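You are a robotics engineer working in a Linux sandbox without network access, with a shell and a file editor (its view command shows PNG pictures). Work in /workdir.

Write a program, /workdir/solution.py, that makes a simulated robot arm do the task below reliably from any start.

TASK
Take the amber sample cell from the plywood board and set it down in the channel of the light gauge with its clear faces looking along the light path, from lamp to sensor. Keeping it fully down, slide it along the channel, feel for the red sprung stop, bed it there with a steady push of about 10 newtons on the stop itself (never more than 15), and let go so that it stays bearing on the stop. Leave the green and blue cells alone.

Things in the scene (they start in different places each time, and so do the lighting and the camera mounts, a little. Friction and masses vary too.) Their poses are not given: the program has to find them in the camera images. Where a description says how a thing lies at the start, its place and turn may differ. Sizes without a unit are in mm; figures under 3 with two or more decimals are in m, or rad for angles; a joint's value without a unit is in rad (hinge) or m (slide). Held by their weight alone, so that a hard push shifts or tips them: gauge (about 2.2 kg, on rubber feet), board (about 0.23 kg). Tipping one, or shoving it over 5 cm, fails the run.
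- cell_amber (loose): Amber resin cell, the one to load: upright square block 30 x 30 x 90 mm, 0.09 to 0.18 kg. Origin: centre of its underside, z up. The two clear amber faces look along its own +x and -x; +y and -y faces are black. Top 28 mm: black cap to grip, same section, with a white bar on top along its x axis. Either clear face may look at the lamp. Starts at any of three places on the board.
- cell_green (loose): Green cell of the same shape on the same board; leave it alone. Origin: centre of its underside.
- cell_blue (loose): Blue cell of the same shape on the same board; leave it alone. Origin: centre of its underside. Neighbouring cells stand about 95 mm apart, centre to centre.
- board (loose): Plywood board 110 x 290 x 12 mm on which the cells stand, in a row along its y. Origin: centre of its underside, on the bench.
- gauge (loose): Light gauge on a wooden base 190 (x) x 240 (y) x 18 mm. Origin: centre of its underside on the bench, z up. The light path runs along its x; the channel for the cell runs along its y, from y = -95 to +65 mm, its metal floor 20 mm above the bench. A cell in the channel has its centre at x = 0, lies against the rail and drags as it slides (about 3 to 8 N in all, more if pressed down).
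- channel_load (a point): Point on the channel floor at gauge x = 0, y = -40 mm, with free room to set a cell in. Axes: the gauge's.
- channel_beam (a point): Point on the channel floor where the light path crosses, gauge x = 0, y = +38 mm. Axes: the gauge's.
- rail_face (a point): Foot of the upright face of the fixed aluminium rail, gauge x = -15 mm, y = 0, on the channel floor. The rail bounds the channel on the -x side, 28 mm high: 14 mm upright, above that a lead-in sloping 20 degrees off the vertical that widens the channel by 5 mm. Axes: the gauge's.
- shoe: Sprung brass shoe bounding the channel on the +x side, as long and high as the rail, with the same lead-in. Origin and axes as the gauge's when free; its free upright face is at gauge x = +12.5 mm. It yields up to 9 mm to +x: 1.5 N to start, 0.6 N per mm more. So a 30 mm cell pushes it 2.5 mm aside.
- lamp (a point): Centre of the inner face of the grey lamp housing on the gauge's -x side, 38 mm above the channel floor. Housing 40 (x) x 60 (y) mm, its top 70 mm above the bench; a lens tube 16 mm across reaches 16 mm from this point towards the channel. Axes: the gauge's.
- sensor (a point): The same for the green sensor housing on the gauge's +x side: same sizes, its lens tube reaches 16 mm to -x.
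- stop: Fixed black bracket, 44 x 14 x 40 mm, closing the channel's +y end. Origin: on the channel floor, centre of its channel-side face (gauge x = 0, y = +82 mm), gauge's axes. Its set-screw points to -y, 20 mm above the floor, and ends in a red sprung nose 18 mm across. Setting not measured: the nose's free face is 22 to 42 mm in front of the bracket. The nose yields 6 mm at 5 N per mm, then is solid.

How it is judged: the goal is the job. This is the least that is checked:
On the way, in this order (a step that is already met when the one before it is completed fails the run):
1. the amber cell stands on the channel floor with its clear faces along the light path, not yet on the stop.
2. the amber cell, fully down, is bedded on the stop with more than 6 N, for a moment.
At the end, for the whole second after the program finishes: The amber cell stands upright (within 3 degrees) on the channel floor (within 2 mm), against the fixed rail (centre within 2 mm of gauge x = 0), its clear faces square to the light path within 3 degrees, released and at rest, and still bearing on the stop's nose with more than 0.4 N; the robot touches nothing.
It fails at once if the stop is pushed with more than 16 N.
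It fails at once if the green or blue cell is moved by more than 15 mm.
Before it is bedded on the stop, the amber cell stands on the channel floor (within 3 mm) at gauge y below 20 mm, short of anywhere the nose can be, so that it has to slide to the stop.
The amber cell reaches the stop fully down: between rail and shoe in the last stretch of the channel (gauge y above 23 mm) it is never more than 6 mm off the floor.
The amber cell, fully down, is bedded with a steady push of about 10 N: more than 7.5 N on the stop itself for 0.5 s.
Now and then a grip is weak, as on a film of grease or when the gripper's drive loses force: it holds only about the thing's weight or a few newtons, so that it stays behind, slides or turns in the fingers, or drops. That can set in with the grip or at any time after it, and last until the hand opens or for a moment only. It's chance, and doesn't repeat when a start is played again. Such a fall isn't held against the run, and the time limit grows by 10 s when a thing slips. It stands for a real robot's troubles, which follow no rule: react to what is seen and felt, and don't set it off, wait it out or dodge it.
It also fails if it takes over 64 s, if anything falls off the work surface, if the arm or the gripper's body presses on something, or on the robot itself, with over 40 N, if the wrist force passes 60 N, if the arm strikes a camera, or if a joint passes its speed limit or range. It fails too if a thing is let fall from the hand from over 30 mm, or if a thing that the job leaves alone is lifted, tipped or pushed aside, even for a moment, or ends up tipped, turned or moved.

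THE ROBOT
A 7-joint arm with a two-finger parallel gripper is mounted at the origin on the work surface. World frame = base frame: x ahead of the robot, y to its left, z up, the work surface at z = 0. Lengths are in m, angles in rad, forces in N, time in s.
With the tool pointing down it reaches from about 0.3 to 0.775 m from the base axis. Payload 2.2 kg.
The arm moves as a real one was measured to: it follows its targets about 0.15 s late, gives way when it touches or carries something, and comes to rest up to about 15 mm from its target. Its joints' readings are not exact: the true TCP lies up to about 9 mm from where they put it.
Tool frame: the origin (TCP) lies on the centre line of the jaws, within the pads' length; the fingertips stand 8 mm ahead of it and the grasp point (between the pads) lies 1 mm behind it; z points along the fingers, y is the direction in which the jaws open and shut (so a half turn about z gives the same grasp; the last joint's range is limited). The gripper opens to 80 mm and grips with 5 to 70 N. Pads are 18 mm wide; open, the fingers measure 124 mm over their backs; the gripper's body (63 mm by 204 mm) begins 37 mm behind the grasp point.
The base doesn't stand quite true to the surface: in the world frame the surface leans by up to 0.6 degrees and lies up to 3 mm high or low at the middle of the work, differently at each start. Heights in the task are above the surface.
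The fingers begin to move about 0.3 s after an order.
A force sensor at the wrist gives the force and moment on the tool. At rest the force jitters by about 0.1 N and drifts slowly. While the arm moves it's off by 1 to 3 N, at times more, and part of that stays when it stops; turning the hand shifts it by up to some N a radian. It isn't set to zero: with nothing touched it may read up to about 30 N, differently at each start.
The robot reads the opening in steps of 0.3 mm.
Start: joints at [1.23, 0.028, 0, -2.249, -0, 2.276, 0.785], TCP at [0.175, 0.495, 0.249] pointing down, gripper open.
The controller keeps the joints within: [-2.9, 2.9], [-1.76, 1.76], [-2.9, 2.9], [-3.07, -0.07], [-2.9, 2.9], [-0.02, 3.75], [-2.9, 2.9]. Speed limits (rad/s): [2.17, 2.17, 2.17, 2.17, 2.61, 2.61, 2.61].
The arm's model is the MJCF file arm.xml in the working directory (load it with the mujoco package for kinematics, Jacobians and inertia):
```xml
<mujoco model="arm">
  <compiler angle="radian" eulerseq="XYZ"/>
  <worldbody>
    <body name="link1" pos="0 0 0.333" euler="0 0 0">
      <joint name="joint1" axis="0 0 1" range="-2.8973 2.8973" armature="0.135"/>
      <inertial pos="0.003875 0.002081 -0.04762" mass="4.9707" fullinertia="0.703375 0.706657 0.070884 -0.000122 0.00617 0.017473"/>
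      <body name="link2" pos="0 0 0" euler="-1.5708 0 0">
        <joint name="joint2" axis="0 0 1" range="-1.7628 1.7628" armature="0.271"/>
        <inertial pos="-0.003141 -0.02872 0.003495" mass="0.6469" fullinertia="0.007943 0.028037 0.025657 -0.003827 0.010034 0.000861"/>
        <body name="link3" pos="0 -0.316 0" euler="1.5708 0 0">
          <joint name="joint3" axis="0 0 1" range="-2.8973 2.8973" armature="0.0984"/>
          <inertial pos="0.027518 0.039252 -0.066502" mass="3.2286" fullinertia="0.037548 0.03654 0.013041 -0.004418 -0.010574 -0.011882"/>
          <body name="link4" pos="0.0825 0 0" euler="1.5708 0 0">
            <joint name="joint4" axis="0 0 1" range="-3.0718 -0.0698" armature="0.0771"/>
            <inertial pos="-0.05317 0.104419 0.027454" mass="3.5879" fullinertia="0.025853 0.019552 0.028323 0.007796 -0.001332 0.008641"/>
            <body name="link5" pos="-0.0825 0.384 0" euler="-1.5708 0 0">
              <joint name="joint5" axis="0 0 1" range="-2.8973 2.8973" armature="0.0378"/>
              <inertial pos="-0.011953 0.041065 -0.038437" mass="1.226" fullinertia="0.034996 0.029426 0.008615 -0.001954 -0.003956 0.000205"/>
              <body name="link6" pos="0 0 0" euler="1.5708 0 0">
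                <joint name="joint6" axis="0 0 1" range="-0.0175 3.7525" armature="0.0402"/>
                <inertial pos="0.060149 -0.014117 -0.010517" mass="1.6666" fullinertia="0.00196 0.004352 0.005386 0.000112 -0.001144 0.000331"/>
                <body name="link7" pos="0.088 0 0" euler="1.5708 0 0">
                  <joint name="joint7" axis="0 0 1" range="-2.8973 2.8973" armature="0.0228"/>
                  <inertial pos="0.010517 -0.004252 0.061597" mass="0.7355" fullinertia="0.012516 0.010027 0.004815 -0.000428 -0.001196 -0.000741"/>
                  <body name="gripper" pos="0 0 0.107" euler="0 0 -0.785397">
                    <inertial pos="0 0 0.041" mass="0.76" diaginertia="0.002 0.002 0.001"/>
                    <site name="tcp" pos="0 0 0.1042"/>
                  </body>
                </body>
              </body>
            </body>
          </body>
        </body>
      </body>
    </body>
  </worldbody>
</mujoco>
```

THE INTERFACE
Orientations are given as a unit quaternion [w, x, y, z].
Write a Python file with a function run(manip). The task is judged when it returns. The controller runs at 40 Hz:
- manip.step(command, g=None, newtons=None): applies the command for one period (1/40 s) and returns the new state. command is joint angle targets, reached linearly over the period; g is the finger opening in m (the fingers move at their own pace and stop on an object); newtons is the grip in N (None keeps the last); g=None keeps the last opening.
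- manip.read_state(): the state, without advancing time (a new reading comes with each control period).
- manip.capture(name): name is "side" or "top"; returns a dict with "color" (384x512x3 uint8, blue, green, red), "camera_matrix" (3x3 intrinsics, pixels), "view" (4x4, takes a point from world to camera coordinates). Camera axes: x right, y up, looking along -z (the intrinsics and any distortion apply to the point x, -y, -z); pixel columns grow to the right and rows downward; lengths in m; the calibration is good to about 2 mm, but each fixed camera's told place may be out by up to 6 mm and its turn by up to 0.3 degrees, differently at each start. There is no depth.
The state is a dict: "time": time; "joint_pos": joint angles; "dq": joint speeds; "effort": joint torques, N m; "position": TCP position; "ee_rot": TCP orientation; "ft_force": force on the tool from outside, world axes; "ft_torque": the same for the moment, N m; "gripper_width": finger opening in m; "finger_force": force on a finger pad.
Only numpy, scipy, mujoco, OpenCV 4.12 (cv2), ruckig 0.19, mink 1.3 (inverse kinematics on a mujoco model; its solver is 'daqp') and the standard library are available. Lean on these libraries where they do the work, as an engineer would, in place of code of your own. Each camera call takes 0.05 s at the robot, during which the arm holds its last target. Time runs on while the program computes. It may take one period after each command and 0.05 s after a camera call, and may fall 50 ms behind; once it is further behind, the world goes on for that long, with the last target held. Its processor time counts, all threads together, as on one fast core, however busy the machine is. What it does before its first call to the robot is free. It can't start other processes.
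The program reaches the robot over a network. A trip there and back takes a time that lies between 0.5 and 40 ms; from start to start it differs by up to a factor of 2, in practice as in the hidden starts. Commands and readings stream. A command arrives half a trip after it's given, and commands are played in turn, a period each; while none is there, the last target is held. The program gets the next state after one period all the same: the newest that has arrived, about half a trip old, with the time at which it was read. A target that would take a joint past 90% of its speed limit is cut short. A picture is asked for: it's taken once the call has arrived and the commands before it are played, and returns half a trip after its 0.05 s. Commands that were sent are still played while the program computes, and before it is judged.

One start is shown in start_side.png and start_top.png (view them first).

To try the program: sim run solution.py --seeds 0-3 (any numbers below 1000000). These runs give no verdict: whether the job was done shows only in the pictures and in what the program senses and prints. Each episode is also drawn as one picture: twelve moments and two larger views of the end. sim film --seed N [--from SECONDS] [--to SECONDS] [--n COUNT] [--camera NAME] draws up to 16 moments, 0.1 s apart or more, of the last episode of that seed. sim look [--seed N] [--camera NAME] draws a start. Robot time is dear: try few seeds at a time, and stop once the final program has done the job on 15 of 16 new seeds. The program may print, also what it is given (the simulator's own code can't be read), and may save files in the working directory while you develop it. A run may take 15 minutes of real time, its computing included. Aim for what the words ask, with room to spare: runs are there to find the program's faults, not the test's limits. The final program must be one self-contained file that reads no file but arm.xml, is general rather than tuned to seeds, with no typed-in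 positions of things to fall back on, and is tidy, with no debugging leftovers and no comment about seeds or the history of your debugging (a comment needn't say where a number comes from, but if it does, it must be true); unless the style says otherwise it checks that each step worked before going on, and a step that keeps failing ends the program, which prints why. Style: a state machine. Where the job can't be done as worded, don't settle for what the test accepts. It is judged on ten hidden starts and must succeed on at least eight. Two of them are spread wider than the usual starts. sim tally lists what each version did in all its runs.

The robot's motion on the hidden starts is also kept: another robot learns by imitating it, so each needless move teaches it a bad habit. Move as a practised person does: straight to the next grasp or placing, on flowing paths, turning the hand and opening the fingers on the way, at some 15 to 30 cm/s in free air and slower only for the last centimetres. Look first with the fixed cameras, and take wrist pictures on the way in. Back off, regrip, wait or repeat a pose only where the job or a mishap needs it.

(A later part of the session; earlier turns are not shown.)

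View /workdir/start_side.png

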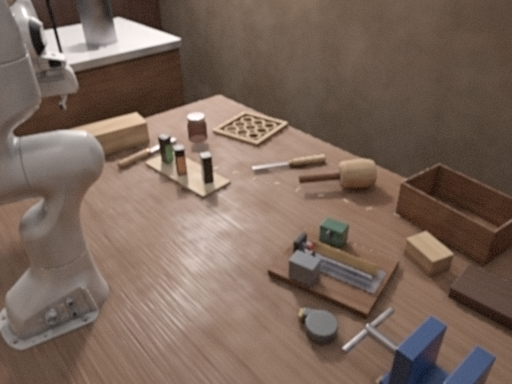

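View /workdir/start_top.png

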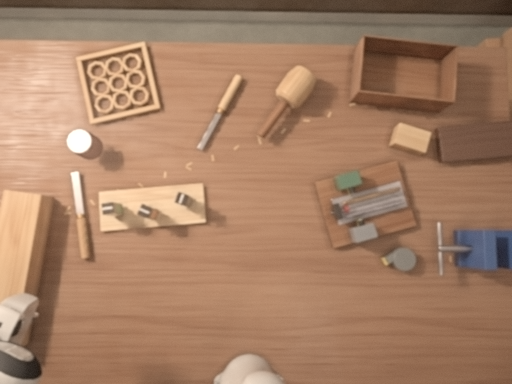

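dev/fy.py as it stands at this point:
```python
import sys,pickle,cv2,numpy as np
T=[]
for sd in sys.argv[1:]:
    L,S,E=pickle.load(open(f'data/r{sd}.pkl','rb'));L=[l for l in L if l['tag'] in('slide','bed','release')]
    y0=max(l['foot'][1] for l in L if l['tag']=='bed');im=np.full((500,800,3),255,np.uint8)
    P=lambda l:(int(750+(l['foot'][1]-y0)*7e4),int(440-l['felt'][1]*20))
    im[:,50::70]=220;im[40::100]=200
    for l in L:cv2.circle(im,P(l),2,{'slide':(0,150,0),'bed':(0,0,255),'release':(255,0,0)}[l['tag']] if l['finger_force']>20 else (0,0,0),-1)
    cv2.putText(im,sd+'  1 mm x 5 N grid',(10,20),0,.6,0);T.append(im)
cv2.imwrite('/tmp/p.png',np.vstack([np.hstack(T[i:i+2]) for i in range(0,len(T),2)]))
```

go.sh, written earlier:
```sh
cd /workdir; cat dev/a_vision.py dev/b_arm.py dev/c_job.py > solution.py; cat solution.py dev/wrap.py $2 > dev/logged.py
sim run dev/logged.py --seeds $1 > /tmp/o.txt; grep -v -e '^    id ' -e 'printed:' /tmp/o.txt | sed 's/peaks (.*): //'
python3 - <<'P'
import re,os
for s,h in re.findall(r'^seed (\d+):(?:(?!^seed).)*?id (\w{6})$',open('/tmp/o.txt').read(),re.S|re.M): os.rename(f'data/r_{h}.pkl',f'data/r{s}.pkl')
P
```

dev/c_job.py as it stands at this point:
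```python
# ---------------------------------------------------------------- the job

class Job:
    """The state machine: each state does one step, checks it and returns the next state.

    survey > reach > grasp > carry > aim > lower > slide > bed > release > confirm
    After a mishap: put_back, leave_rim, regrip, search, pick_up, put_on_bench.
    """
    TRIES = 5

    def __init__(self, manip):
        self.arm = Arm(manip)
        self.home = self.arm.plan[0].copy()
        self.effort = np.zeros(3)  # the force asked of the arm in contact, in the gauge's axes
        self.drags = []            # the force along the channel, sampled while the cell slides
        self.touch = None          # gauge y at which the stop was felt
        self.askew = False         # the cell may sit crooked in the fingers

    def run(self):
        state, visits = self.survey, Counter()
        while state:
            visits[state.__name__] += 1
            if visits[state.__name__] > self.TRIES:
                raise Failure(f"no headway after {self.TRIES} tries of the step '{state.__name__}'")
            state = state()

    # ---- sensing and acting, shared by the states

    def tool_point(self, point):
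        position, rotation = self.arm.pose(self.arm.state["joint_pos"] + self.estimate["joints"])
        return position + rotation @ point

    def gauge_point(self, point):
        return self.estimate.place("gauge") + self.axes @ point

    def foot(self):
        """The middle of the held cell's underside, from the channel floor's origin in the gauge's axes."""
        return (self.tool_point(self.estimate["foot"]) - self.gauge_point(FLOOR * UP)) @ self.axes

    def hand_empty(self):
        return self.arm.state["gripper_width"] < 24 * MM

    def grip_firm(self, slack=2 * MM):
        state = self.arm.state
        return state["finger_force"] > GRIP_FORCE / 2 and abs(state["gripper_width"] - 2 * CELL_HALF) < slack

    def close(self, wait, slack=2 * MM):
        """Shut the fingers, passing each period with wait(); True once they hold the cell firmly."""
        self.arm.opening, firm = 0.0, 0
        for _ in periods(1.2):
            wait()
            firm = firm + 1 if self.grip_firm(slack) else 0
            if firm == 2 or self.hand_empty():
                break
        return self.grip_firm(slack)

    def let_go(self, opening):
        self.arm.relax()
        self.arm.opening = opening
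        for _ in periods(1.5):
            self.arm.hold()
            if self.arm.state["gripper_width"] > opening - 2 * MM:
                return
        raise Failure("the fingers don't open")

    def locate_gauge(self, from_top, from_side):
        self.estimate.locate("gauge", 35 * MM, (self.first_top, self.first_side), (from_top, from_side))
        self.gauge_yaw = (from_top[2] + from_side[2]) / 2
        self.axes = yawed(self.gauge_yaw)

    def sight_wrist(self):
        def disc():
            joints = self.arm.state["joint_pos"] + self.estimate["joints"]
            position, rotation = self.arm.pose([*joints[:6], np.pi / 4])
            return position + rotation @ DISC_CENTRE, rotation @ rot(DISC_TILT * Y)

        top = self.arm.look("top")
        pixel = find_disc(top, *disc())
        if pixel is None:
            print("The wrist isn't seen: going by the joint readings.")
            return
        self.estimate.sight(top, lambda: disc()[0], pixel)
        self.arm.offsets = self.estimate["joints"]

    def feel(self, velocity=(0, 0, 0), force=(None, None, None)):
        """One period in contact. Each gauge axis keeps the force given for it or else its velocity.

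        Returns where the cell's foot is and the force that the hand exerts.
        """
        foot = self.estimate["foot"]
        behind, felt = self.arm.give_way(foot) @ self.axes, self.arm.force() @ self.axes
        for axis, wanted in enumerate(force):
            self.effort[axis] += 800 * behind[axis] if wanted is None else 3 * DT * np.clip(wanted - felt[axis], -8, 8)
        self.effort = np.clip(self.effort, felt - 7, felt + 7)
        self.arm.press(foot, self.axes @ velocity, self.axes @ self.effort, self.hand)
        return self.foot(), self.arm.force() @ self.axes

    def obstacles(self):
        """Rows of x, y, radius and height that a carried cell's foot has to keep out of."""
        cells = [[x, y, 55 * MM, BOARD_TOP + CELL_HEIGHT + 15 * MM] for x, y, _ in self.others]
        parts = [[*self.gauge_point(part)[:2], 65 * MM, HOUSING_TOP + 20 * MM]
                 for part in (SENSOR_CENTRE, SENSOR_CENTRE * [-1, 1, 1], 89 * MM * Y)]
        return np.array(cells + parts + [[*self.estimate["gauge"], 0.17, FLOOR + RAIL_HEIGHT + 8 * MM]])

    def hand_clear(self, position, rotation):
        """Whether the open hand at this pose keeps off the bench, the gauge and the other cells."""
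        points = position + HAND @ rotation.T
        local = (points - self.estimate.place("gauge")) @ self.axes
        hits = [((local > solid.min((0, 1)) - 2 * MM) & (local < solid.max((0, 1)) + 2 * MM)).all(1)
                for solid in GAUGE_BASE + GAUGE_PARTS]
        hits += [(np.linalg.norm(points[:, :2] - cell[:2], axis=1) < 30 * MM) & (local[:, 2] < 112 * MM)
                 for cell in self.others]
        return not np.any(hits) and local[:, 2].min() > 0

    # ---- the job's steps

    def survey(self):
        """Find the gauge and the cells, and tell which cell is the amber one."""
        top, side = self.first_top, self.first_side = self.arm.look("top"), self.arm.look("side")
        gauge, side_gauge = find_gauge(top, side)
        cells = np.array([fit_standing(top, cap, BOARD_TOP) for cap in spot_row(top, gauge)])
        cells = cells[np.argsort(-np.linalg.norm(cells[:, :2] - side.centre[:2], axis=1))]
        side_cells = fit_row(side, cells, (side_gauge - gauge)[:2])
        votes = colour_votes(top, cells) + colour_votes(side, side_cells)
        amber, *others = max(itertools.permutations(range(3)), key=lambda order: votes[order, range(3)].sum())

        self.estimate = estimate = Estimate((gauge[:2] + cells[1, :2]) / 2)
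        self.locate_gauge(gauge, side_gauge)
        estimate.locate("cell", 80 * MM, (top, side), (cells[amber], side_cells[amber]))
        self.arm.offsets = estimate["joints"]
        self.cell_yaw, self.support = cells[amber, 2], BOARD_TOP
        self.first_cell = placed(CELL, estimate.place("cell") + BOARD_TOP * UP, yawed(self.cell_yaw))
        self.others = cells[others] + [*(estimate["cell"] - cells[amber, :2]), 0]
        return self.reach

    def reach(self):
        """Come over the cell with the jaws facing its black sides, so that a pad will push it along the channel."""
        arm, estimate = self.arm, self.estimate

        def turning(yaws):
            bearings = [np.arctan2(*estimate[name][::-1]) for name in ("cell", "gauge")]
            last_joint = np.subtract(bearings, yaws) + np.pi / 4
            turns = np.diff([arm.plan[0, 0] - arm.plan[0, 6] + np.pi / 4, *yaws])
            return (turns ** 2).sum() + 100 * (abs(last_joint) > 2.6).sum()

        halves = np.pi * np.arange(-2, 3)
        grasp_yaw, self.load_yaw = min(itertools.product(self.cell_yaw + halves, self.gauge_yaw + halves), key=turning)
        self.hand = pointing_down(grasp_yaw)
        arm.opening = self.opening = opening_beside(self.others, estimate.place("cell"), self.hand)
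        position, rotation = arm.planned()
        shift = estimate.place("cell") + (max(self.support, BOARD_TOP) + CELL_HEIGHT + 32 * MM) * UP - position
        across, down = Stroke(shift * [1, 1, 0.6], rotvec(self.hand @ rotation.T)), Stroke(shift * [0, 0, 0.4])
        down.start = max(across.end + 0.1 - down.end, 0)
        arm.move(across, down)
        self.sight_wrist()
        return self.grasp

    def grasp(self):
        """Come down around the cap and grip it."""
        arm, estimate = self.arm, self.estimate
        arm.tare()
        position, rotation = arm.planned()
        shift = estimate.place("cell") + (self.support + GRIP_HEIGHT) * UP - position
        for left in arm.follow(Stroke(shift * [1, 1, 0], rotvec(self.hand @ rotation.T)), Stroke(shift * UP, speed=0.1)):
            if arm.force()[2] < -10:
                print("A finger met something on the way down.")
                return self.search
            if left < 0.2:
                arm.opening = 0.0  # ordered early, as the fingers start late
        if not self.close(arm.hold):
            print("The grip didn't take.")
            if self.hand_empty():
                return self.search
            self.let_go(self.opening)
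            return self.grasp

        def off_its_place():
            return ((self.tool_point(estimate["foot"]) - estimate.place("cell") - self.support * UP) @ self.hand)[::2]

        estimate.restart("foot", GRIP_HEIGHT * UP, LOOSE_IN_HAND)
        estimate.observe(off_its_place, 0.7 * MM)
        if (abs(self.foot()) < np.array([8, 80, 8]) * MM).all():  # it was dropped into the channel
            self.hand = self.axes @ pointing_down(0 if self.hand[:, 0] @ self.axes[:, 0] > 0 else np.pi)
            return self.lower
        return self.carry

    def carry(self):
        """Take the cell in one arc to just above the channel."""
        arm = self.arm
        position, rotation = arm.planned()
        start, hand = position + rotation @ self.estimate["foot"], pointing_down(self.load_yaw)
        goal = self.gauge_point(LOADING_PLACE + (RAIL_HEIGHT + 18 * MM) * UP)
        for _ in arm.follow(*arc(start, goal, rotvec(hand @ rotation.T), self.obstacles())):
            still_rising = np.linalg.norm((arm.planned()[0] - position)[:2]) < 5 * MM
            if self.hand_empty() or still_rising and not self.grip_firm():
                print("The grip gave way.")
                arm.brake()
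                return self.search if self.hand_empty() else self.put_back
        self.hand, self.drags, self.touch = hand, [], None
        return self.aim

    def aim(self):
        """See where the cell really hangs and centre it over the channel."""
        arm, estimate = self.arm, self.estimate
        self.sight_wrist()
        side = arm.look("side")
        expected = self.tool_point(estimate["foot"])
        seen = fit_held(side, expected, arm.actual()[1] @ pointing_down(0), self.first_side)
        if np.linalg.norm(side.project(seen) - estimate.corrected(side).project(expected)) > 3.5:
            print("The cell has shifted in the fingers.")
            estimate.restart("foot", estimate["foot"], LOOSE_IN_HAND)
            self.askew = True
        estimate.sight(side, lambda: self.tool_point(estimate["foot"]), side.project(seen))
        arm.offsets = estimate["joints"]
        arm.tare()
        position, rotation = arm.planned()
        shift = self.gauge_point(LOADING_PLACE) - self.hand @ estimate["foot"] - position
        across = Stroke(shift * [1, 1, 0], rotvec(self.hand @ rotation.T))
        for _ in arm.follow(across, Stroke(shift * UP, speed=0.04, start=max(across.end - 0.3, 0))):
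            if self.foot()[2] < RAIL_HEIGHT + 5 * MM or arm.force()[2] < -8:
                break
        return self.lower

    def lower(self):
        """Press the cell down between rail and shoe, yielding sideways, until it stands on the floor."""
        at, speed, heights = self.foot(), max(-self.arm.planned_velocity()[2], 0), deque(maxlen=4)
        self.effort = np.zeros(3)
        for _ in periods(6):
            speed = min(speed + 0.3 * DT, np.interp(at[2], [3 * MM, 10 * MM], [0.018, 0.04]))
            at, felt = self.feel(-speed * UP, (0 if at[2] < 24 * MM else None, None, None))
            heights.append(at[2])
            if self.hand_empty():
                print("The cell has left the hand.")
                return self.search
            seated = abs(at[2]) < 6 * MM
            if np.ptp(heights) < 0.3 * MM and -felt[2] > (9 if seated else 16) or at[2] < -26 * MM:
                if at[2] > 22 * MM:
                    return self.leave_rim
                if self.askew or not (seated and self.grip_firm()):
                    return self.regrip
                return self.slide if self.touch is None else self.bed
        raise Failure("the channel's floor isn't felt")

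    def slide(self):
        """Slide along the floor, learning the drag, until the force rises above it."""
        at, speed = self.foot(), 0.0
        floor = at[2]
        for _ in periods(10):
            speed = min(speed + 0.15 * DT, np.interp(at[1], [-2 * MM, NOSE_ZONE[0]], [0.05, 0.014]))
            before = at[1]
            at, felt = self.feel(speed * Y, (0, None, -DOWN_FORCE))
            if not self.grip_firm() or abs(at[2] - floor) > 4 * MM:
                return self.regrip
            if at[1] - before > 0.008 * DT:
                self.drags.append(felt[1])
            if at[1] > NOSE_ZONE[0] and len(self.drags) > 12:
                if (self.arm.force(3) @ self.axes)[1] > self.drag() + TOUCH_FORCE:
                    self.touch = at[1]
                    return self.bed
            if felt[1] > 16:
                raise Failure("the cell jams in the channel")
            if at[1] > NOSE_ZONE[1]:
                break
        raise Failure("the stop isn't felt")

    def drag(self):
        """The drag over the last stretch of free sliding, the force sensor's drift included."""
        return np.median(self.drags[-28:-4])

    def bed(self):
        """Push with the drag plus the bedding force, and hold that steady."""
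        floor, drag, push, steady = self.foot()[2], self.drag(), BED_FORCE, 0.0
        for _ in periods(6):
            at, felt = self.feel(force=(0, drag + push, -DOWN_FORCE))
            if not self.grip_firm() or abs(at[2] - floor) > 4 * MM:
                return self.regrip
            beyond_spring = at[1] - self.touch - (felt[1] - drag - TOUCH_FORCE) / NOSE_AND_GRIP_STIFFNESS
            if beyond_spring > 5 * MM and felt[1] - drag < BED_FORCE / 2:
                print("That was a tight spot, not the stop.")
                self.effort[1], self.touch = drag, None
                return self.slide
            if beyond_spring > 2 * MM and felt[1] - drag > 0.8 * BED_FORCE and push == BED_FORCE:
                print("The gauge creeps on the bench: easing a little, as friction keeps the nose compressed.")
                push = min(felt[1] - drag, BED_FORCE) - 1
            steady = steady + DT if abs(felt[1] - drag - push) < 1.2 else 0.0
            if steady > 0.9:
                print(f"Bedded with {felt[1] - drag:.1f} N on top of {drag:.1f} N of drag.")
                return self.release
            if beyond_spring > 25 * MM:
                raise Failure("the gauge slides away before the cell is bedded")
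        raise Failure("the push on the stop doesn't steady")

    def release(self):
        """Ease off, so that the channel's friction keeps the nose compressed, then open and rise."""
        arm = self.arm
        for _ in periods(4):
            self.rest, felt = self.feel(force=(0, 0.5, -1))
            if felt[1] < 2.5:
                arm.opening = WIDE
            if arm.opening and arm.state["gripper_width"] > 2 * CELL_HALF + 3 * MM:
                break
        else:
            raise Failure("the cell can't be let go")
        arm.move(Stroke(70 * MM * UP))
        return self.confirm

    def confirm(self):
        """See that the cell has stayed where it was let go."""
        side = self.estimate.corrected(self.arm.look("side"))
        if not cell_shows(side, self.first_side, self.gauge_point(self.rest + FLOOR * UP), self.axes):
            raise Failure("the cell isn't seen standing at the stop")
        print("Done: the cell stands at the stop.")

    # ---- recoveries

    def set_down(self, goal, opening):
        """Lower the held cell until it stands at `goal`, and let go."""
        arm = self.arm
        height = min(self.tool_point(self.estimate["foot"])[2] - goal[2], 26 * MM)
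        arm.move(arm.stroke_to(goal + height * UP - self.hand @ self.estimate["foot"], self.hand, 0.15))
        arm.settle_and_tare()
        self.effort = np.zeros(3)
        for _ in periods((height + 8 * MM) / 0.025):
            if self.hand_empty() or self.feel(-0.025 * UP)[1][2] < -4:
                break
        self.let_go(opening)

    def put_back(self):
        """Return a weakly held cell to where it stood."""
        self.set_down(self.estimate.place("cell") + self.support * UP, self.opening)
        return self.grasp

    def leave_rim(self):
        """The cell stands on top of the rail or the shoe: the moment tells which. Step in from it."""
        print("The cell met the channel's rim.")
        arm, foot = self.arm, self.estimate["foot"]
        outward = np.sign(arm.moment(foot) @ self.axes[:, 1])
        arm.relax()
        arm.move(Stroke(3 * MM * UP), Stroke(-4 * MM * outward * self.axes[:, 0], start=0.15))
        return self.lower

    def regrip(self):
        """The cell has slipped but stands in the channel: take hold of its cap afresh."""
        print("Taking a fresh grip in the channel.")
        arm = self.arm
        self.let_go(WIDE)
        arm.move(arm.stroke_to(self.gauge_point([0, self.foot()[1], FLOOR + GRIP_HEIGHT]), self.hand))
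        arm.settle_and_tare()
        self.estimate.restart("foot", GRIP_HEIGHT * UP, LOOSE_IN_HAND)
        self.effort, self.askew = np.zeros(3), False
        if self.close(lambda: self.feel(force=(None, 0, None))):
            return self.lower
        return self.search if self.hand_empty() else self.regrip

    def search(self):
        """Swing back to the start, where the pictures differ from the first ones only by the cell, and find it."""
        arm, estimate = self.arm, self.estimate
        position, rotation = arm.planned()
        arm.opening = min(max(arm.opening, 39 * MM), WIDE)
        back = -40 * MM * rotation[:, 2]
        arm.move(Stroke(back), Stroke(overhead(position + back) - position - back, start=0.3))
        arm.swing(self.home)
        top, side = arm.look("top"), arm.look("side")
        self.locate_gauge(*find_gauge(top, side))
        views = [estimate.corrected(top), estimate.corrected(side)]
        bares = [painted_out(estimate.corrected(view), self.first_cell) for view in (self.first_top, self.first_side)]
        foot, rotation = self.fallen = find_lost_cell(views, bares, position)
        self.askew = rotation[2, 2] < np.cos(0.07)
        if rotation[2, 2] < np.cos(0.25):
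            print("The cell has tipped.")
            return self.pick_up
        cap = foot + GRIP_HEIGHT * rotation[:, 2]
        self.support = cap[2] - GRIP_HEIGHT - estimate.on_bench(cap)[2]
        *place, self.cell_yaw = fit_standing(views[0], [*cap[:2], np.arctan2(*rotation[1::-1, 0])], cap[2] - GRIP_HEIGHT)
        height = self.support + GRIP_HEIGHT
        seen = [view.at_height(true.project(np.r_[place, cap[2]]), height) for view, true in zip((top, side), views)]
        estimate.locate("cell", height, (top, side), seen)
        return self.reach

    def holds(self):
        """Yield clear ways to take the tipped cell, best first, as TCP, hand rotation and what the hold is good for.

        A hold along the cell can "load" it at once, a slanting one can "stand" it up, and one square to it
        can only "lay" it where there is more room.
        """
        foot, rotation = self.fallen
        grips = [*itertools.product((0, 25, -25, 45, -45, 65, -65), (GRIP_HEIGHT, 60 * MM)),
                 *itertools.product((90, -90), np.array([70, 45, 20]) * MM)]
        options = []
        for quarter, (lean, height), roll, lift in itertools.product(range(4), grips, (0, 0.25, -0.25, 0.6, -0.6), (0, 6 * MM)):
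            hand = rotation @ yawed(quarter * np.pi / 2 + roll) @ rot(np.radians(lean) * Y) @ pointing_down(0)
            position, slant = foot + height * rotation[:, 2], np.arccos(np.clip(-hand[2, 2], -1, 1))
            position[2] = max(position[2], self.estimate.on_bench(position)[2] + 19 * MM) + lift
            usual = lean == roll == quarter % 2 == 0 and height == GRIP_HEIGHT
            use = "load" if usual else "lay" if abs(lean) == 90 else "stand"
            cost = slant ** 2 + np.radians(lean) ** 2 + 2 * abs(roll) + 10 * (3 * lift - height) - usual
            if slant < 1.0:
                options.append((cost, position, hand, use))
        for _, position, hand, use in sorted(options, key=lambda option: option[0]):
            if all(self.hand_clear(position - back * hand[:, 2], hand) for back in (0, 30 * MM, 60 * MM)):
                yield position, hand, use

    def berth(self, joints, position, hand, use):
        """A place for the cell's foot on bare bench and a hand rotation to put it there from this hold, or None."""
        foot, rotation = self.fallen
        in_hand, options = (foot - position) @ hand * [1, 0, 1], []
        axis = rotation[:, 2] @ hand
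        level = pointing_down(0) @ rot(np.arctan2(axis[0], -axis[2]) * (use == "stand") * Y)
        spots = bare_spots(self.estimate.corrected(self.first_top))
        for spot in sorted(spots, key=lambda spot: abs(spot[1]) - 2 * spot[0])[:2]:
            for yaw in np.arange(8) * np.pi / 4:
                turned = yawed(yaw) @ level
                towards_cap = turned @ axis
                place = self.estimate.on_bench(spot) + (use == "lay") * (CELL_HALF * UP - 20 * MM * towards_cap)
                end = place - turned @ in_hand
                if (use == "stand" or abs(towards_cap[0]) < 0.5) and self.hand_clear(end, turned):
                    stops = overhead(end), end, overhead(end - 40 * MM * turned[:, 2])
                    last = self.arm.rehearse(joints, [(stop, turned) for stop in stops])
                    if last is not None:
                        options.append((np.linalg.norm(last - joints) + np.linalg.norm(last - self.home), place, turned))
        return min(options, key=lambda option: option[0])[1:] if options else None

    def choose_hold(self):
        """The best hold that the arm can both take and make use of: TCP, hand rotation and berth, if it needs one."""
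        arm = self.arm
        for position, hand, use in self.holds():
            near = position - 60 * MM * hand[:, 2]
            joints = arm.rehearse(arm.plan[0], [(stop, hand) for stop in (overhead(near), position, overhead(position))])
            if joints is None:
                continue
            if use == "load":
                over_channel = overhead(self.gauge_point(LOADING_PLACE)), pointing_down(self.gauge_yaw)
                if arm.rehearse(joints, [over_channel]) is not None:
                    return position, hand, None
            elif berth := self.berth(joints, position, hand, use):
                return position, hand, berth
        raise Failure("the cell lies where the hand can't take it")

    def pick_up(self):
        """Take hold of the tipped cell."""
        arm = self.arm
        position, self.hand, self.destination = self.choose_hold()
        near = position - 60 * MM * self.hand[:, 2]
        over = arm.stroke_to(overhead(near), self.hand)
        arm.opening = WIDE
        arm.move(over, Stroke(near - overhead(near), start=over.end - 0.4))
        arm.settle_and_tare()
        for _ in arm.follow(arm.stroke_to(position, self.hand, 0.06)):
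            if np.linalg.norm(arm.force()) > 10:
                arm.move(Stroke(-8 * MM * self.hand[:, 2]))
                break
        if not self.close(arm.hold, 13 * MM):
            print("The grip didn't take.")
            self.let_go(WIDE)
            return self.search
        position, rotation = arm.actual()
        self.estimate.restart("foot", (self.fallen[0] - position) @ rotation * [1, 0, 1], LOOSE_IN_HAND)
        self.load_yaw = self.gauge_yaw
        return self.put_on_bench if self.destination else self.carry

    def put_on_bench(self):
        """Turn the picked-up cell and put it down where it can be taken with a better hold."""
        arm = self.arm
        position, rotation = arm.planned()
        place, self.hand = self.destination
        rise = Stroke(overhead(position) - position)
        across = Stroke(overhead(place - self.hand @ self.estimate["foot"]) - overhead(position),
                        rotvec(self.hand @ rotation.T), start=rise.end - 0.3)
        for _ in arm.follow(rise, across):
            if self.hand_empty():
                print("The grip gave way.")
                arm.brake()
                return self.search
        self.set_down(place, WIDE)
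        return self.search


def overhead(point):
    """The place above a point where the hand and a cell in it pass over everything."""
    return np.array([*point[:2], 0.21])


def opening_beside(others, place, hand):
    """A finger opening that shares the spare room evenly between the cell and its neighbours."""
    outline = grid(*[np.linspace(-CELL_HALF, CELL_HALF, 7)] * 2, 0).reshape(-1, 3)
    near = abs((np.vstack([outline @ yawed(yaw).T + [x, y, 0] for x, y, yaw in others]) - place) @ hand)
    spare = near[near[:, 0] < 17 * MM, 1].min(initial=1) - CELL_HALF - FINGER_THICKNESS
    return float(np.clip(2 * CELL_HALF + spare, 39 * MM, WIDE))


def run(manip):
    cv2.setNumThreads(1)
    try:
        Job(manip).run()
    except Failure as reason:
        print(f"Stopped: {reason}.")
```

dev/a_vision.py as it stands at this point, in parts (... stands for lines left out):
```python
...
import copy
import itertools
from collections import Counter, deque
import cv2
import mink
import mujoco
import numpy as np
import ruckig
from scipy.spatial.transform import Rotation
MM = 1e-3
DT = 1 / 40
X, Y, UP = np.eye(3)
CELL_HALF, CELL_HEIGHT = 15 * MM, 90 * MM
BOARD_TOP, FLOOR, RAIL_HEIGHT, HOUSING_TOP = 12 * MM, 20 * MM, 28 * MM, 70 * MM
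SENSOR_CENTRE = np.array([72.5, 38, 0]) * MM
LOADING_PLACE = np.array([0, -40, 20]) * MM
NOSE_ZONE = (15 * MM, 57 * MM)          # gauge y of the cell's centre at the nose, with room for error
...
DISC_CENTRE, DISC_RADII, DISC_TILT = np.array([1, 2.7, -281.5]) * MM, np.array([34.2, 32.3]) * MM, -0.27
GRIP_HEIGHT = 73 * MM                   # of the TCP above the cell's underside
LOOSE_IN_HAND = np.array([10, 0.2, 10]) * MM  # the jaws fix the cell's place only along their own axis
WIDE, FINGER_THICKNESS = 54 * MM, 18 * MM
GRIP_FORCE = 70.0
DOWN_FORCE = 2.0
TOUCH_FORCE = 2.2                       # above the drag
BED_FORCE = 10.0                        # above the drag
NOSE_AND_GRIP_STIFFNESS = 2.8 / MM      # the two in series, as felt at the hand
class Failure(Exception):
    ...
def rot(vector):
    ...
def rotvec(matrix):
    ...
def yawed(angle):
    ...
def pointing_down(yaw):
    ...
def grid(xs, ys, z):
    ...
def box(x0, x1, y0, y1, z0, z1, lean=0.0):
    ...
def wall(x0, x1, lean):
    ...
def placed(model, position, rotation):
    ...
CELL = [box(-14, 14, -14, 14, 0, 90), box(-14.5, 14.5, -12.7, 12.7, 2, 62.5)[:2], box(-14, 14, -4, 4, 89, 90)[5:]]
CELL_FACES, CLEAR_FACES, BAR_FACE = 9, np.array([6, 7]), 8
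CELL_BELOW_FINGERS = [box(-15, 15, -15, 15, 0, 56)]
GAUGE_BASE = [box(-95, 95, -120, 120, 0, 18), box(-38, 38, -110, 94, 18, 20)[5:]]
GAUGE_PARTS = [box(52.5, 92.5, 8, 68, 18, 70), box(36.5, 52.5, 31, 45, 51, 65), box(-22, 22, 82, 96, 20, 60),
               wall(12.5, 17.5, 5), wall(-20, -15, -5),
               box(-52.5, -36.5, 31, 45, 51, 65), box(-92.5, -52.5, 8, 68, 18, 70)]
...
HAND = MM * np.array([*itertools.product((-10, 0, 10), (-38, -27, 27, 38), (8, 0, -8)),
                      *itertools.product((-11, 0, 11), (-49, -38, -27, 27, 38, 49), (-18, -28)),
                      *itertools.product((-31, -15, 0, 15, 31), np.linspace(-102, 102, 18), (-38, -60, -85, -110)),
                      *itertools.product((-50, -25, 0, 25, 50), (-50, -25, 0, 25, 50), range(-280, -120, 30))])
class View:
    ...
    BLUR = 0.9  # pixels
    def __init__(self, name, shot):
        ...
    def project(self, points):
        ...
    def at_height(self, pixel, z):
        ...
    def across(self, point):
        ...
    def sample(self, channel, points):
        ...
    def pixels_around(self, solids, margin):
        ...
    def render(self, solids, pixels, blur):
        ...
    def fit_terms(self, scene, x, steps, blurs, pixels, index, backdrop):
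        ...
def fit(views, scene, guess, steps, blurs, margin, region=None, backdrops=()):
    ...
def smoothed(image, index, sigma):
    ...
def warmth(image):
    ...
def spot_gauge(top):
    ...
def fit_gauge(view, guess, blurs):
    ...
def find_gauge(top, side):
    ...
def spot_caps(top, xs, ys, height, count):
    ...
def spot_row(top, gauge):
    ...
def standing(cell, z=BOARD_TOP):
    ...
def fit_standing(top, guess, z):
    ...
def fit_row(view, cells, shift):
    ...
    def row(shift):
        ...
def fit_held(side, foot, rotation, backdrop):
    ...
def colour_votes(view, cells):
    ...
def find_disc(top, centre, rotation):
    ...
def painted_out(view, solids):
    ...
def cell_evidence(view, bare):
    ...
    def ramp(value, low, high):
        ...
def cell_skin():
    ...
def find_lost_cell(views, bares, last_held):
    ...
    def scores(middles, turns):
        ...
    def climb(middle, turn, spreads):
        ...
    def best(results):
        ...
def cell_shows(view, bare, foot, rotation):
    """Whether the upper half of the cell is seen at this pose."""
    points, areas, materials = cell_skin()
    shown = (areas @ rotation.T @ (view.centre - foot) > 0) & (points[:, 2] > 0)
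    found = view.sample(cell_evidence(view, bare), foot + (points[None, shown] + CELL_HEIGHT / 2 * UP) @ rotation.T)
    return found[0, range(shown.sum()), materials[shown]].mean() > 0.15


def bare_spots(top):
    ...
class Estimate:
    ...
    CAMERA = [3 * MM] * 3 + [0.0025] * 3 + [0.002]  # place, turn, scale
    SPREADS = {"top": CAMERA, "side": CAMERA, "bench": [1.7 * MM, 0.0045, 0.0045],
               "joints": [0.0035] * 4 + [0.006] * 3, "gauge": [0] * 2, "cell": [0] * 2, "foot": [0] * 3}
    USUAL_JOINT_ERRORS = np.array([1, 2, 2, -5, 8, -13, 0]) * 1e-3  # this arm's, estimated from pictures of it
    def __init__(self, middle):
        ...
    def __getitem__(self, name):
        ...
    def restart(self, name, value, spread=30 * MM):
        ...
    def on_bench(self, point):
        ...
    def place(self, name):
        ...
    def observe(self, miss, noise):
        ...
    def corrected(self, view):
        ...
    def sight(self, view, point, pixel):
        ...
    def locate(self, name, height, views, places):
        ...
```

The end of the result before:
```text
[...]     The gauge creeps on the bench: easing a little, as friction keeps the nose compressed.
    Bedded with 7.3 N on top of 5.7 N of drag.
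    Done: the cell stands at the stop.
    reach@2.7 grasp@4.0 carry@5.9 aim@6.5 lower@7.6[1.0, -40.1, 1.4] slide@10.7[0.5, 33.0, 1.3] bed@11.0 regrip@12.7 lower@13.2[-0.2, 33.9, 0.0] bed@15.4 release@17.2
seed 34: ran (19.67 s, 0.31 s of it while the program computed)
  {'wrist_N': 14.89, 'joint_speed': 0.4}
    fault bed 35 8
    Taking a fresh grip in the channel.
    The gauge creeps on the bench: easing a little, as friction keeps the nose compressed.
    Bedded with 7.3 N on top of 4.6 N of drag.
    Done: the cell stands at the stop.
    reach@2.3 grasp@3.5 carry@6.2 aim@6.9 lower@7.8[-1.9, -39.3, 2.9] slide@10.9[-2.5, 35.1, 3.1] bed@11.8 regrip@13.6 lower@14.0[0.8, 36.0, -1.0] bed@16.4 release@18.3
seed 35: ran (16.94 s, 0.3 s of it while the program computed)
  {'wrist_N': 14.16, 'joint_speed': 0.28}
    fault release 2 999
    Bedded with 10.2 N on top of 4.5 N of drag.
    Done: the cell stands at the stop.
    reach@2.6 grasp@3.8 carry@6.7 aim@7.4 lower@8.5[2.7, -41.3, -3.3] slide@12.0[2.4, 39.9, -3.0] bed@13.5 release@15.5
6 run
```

```bash
cd /workdir; python3 - <<'E'
def sub(s,a,b):
    assert a in s,a
    return s.replace(a,b)
s=open('dev/c_job.py').read()
a=s.index("    def bed(");b=s.index("    def release(")
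s=s[:a]+'''    def bed(self):
        """Push with the drag plus the bedding force, and hold that steady."""
        floor, drag, wanted, steady = self.foot()[2], self.drag(), BED_FORCE, 0.0
        travel = []  # along the channel, less what the springs account for
        for _ in periods(6):
            at, felt = self.feel(force=(0, drag + wanted, -DOWN_FORCE))
            if not self.grip_firm() or abs(at[2] - floor) > 4 * MM:
                return self.regrip
            push = felt[1] - drag
            travel.append(at[1] - push / NOSE_AND_GRIP_STIFFNESS)
            if travel[-1] - travel[0] > 6 * MM and push < 2 * TOUCH_FORCE:
                print("That was a tight spot, not the stop.")
                self.effort[1], self.on_stop = drag, False
                return self.slide
            if travel[-1] - travel[0] > 30 * MM:
                raise Failure("the gauge slides away before the cell is bedded")
            if len(travel) > 20 and travel[-1] - travel[-7] > 0.8 * MM and wanted == BED_FORCE:
                print("The gauge creeps on the bench: easing a little.")
                wanted -= 1
                self.effort[1] -= 2
            steady = steady + DT if abs(push - wanted) < 1.2 else 0.0
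            if steady > 0.9:
                print(f"Bedded with {push:.1f} N on top of {drag:.1f} N of drag.")
                return self.release
        raise Failure("the push on the stop doesn't steady")

'''+s[b:]
s=sub(s,"        self.touch = None          # gauge y at which the stop was felt","        self.on_stop = False       # the stop has been felt")
s=sub(s,"self.hand, self.drags, self.touch = hand, [], None","self.hand, self.drags, self.on_stop = hand, [], False")
s=sub(s,"return self.slide if self.touch is None else self.bed","return self.bed if self.on_stop else self.slide")
s=sub(s,"self.touch = at[1]","self.on_stop = True")
assert 'self.touch' not in s
open('dev/c_job.py','w').write(s)
s=open('dev/a_vision.py').read()
s=sub(s,"(points[:, 2] > 0)","(points[:, 2] > -10 * MM)");s=sub(s,".mean() > 0.15",".mean() > 0");s=sub(s,"upper half of","upper part of")
open('dev/a_vision.py','w').write(s)
E
for d in 2 7; do cat > /tmp/x.py <<E
DOWN_FORCE=$d;BED_FORCE=12.5
E
bash dev/go.sh 16-17 /tmp/x.py | grep -v drawn; cp data/r16.pkl data/r16_$d.pkl; cp data/r17.pkl data/r17_$d.pkl; done; sed -i 's/7e4/3.5e4/; s/1 mm x/2 mm x/' dev/fy.py; python3 dev/fy.py 16_2 16_7 17_2 17_7
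```

View /tmp/p.png

```text
seed 16: ran (15.33 s, 0.3 s of it while the program computed)
  {'wrist_N': 16.57, 'joint_speed': 0.34}
    The gauge creeps on the bench: easing a little.
    Stopped: the gauge slides away before the cell is bedded.
    reach@2.8 grasp@4.0 carry@6.5 aim@7.2 lower@8.1[0.7, -40.7, 2.4] slide@11.9[0.9, 45.0, 2.2] bed@14.0
seed 17: ran (14.32 s, 0.33 s of it while the program computed)
  {'wrist_N': 15.19, 'joint_speed': 0.48}
    The gauge creeps on the bench: easing a little.
    Stopped: the gauge slides away before the cell is bedded.
    reach@2.7 grasp@3.9 carry@6.4 aim@7.0 lower@8.2[1.1, -39.9, 0.0] slide@11.3[0.9, 34.6, 0.5] bed@13.0
2 run
seed 16: ran (21.0 s, 0.28 s of it while the program computed)
  {'wrist_N': 19.6, 'joint_speed': 0.35}
    The grip gave way.
    The gauge creeps on the bench: easing a little.
    Bedded with 11.4 N on top of 6.1 N of drag.
    Done: the cell stands at the stop.
    reach@2.8 grasp@4.0 carry@4.5 put_back@6.3 grasp@7.0 carry@9.4 aim@10.1 lower@11.1[1.4, -40.5, 1.9] slide@15.1[1.3, 46.1, 1.2] bed@17.4 release@19.6
seed 17: ran (17.12 s, 0.3 s of it while the program computed)
  {'wrist_N': 18.87, 'joint_speed': 0.48}
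    The grip gave way.
    The gauge creeps on the bench: easing a little.
    Stopped: the gauge slides away before the cell is bedded.
    reach@2.6 grasp@3.9 carry@4.3 put_back@5.9 grasp@6.7 carry@9.1 aim@9.8 lower@11.0[0.6, -39.3, 0.2] slide@14.1[0.4, 34.9, 0.4] bed@15.8
2 run
```

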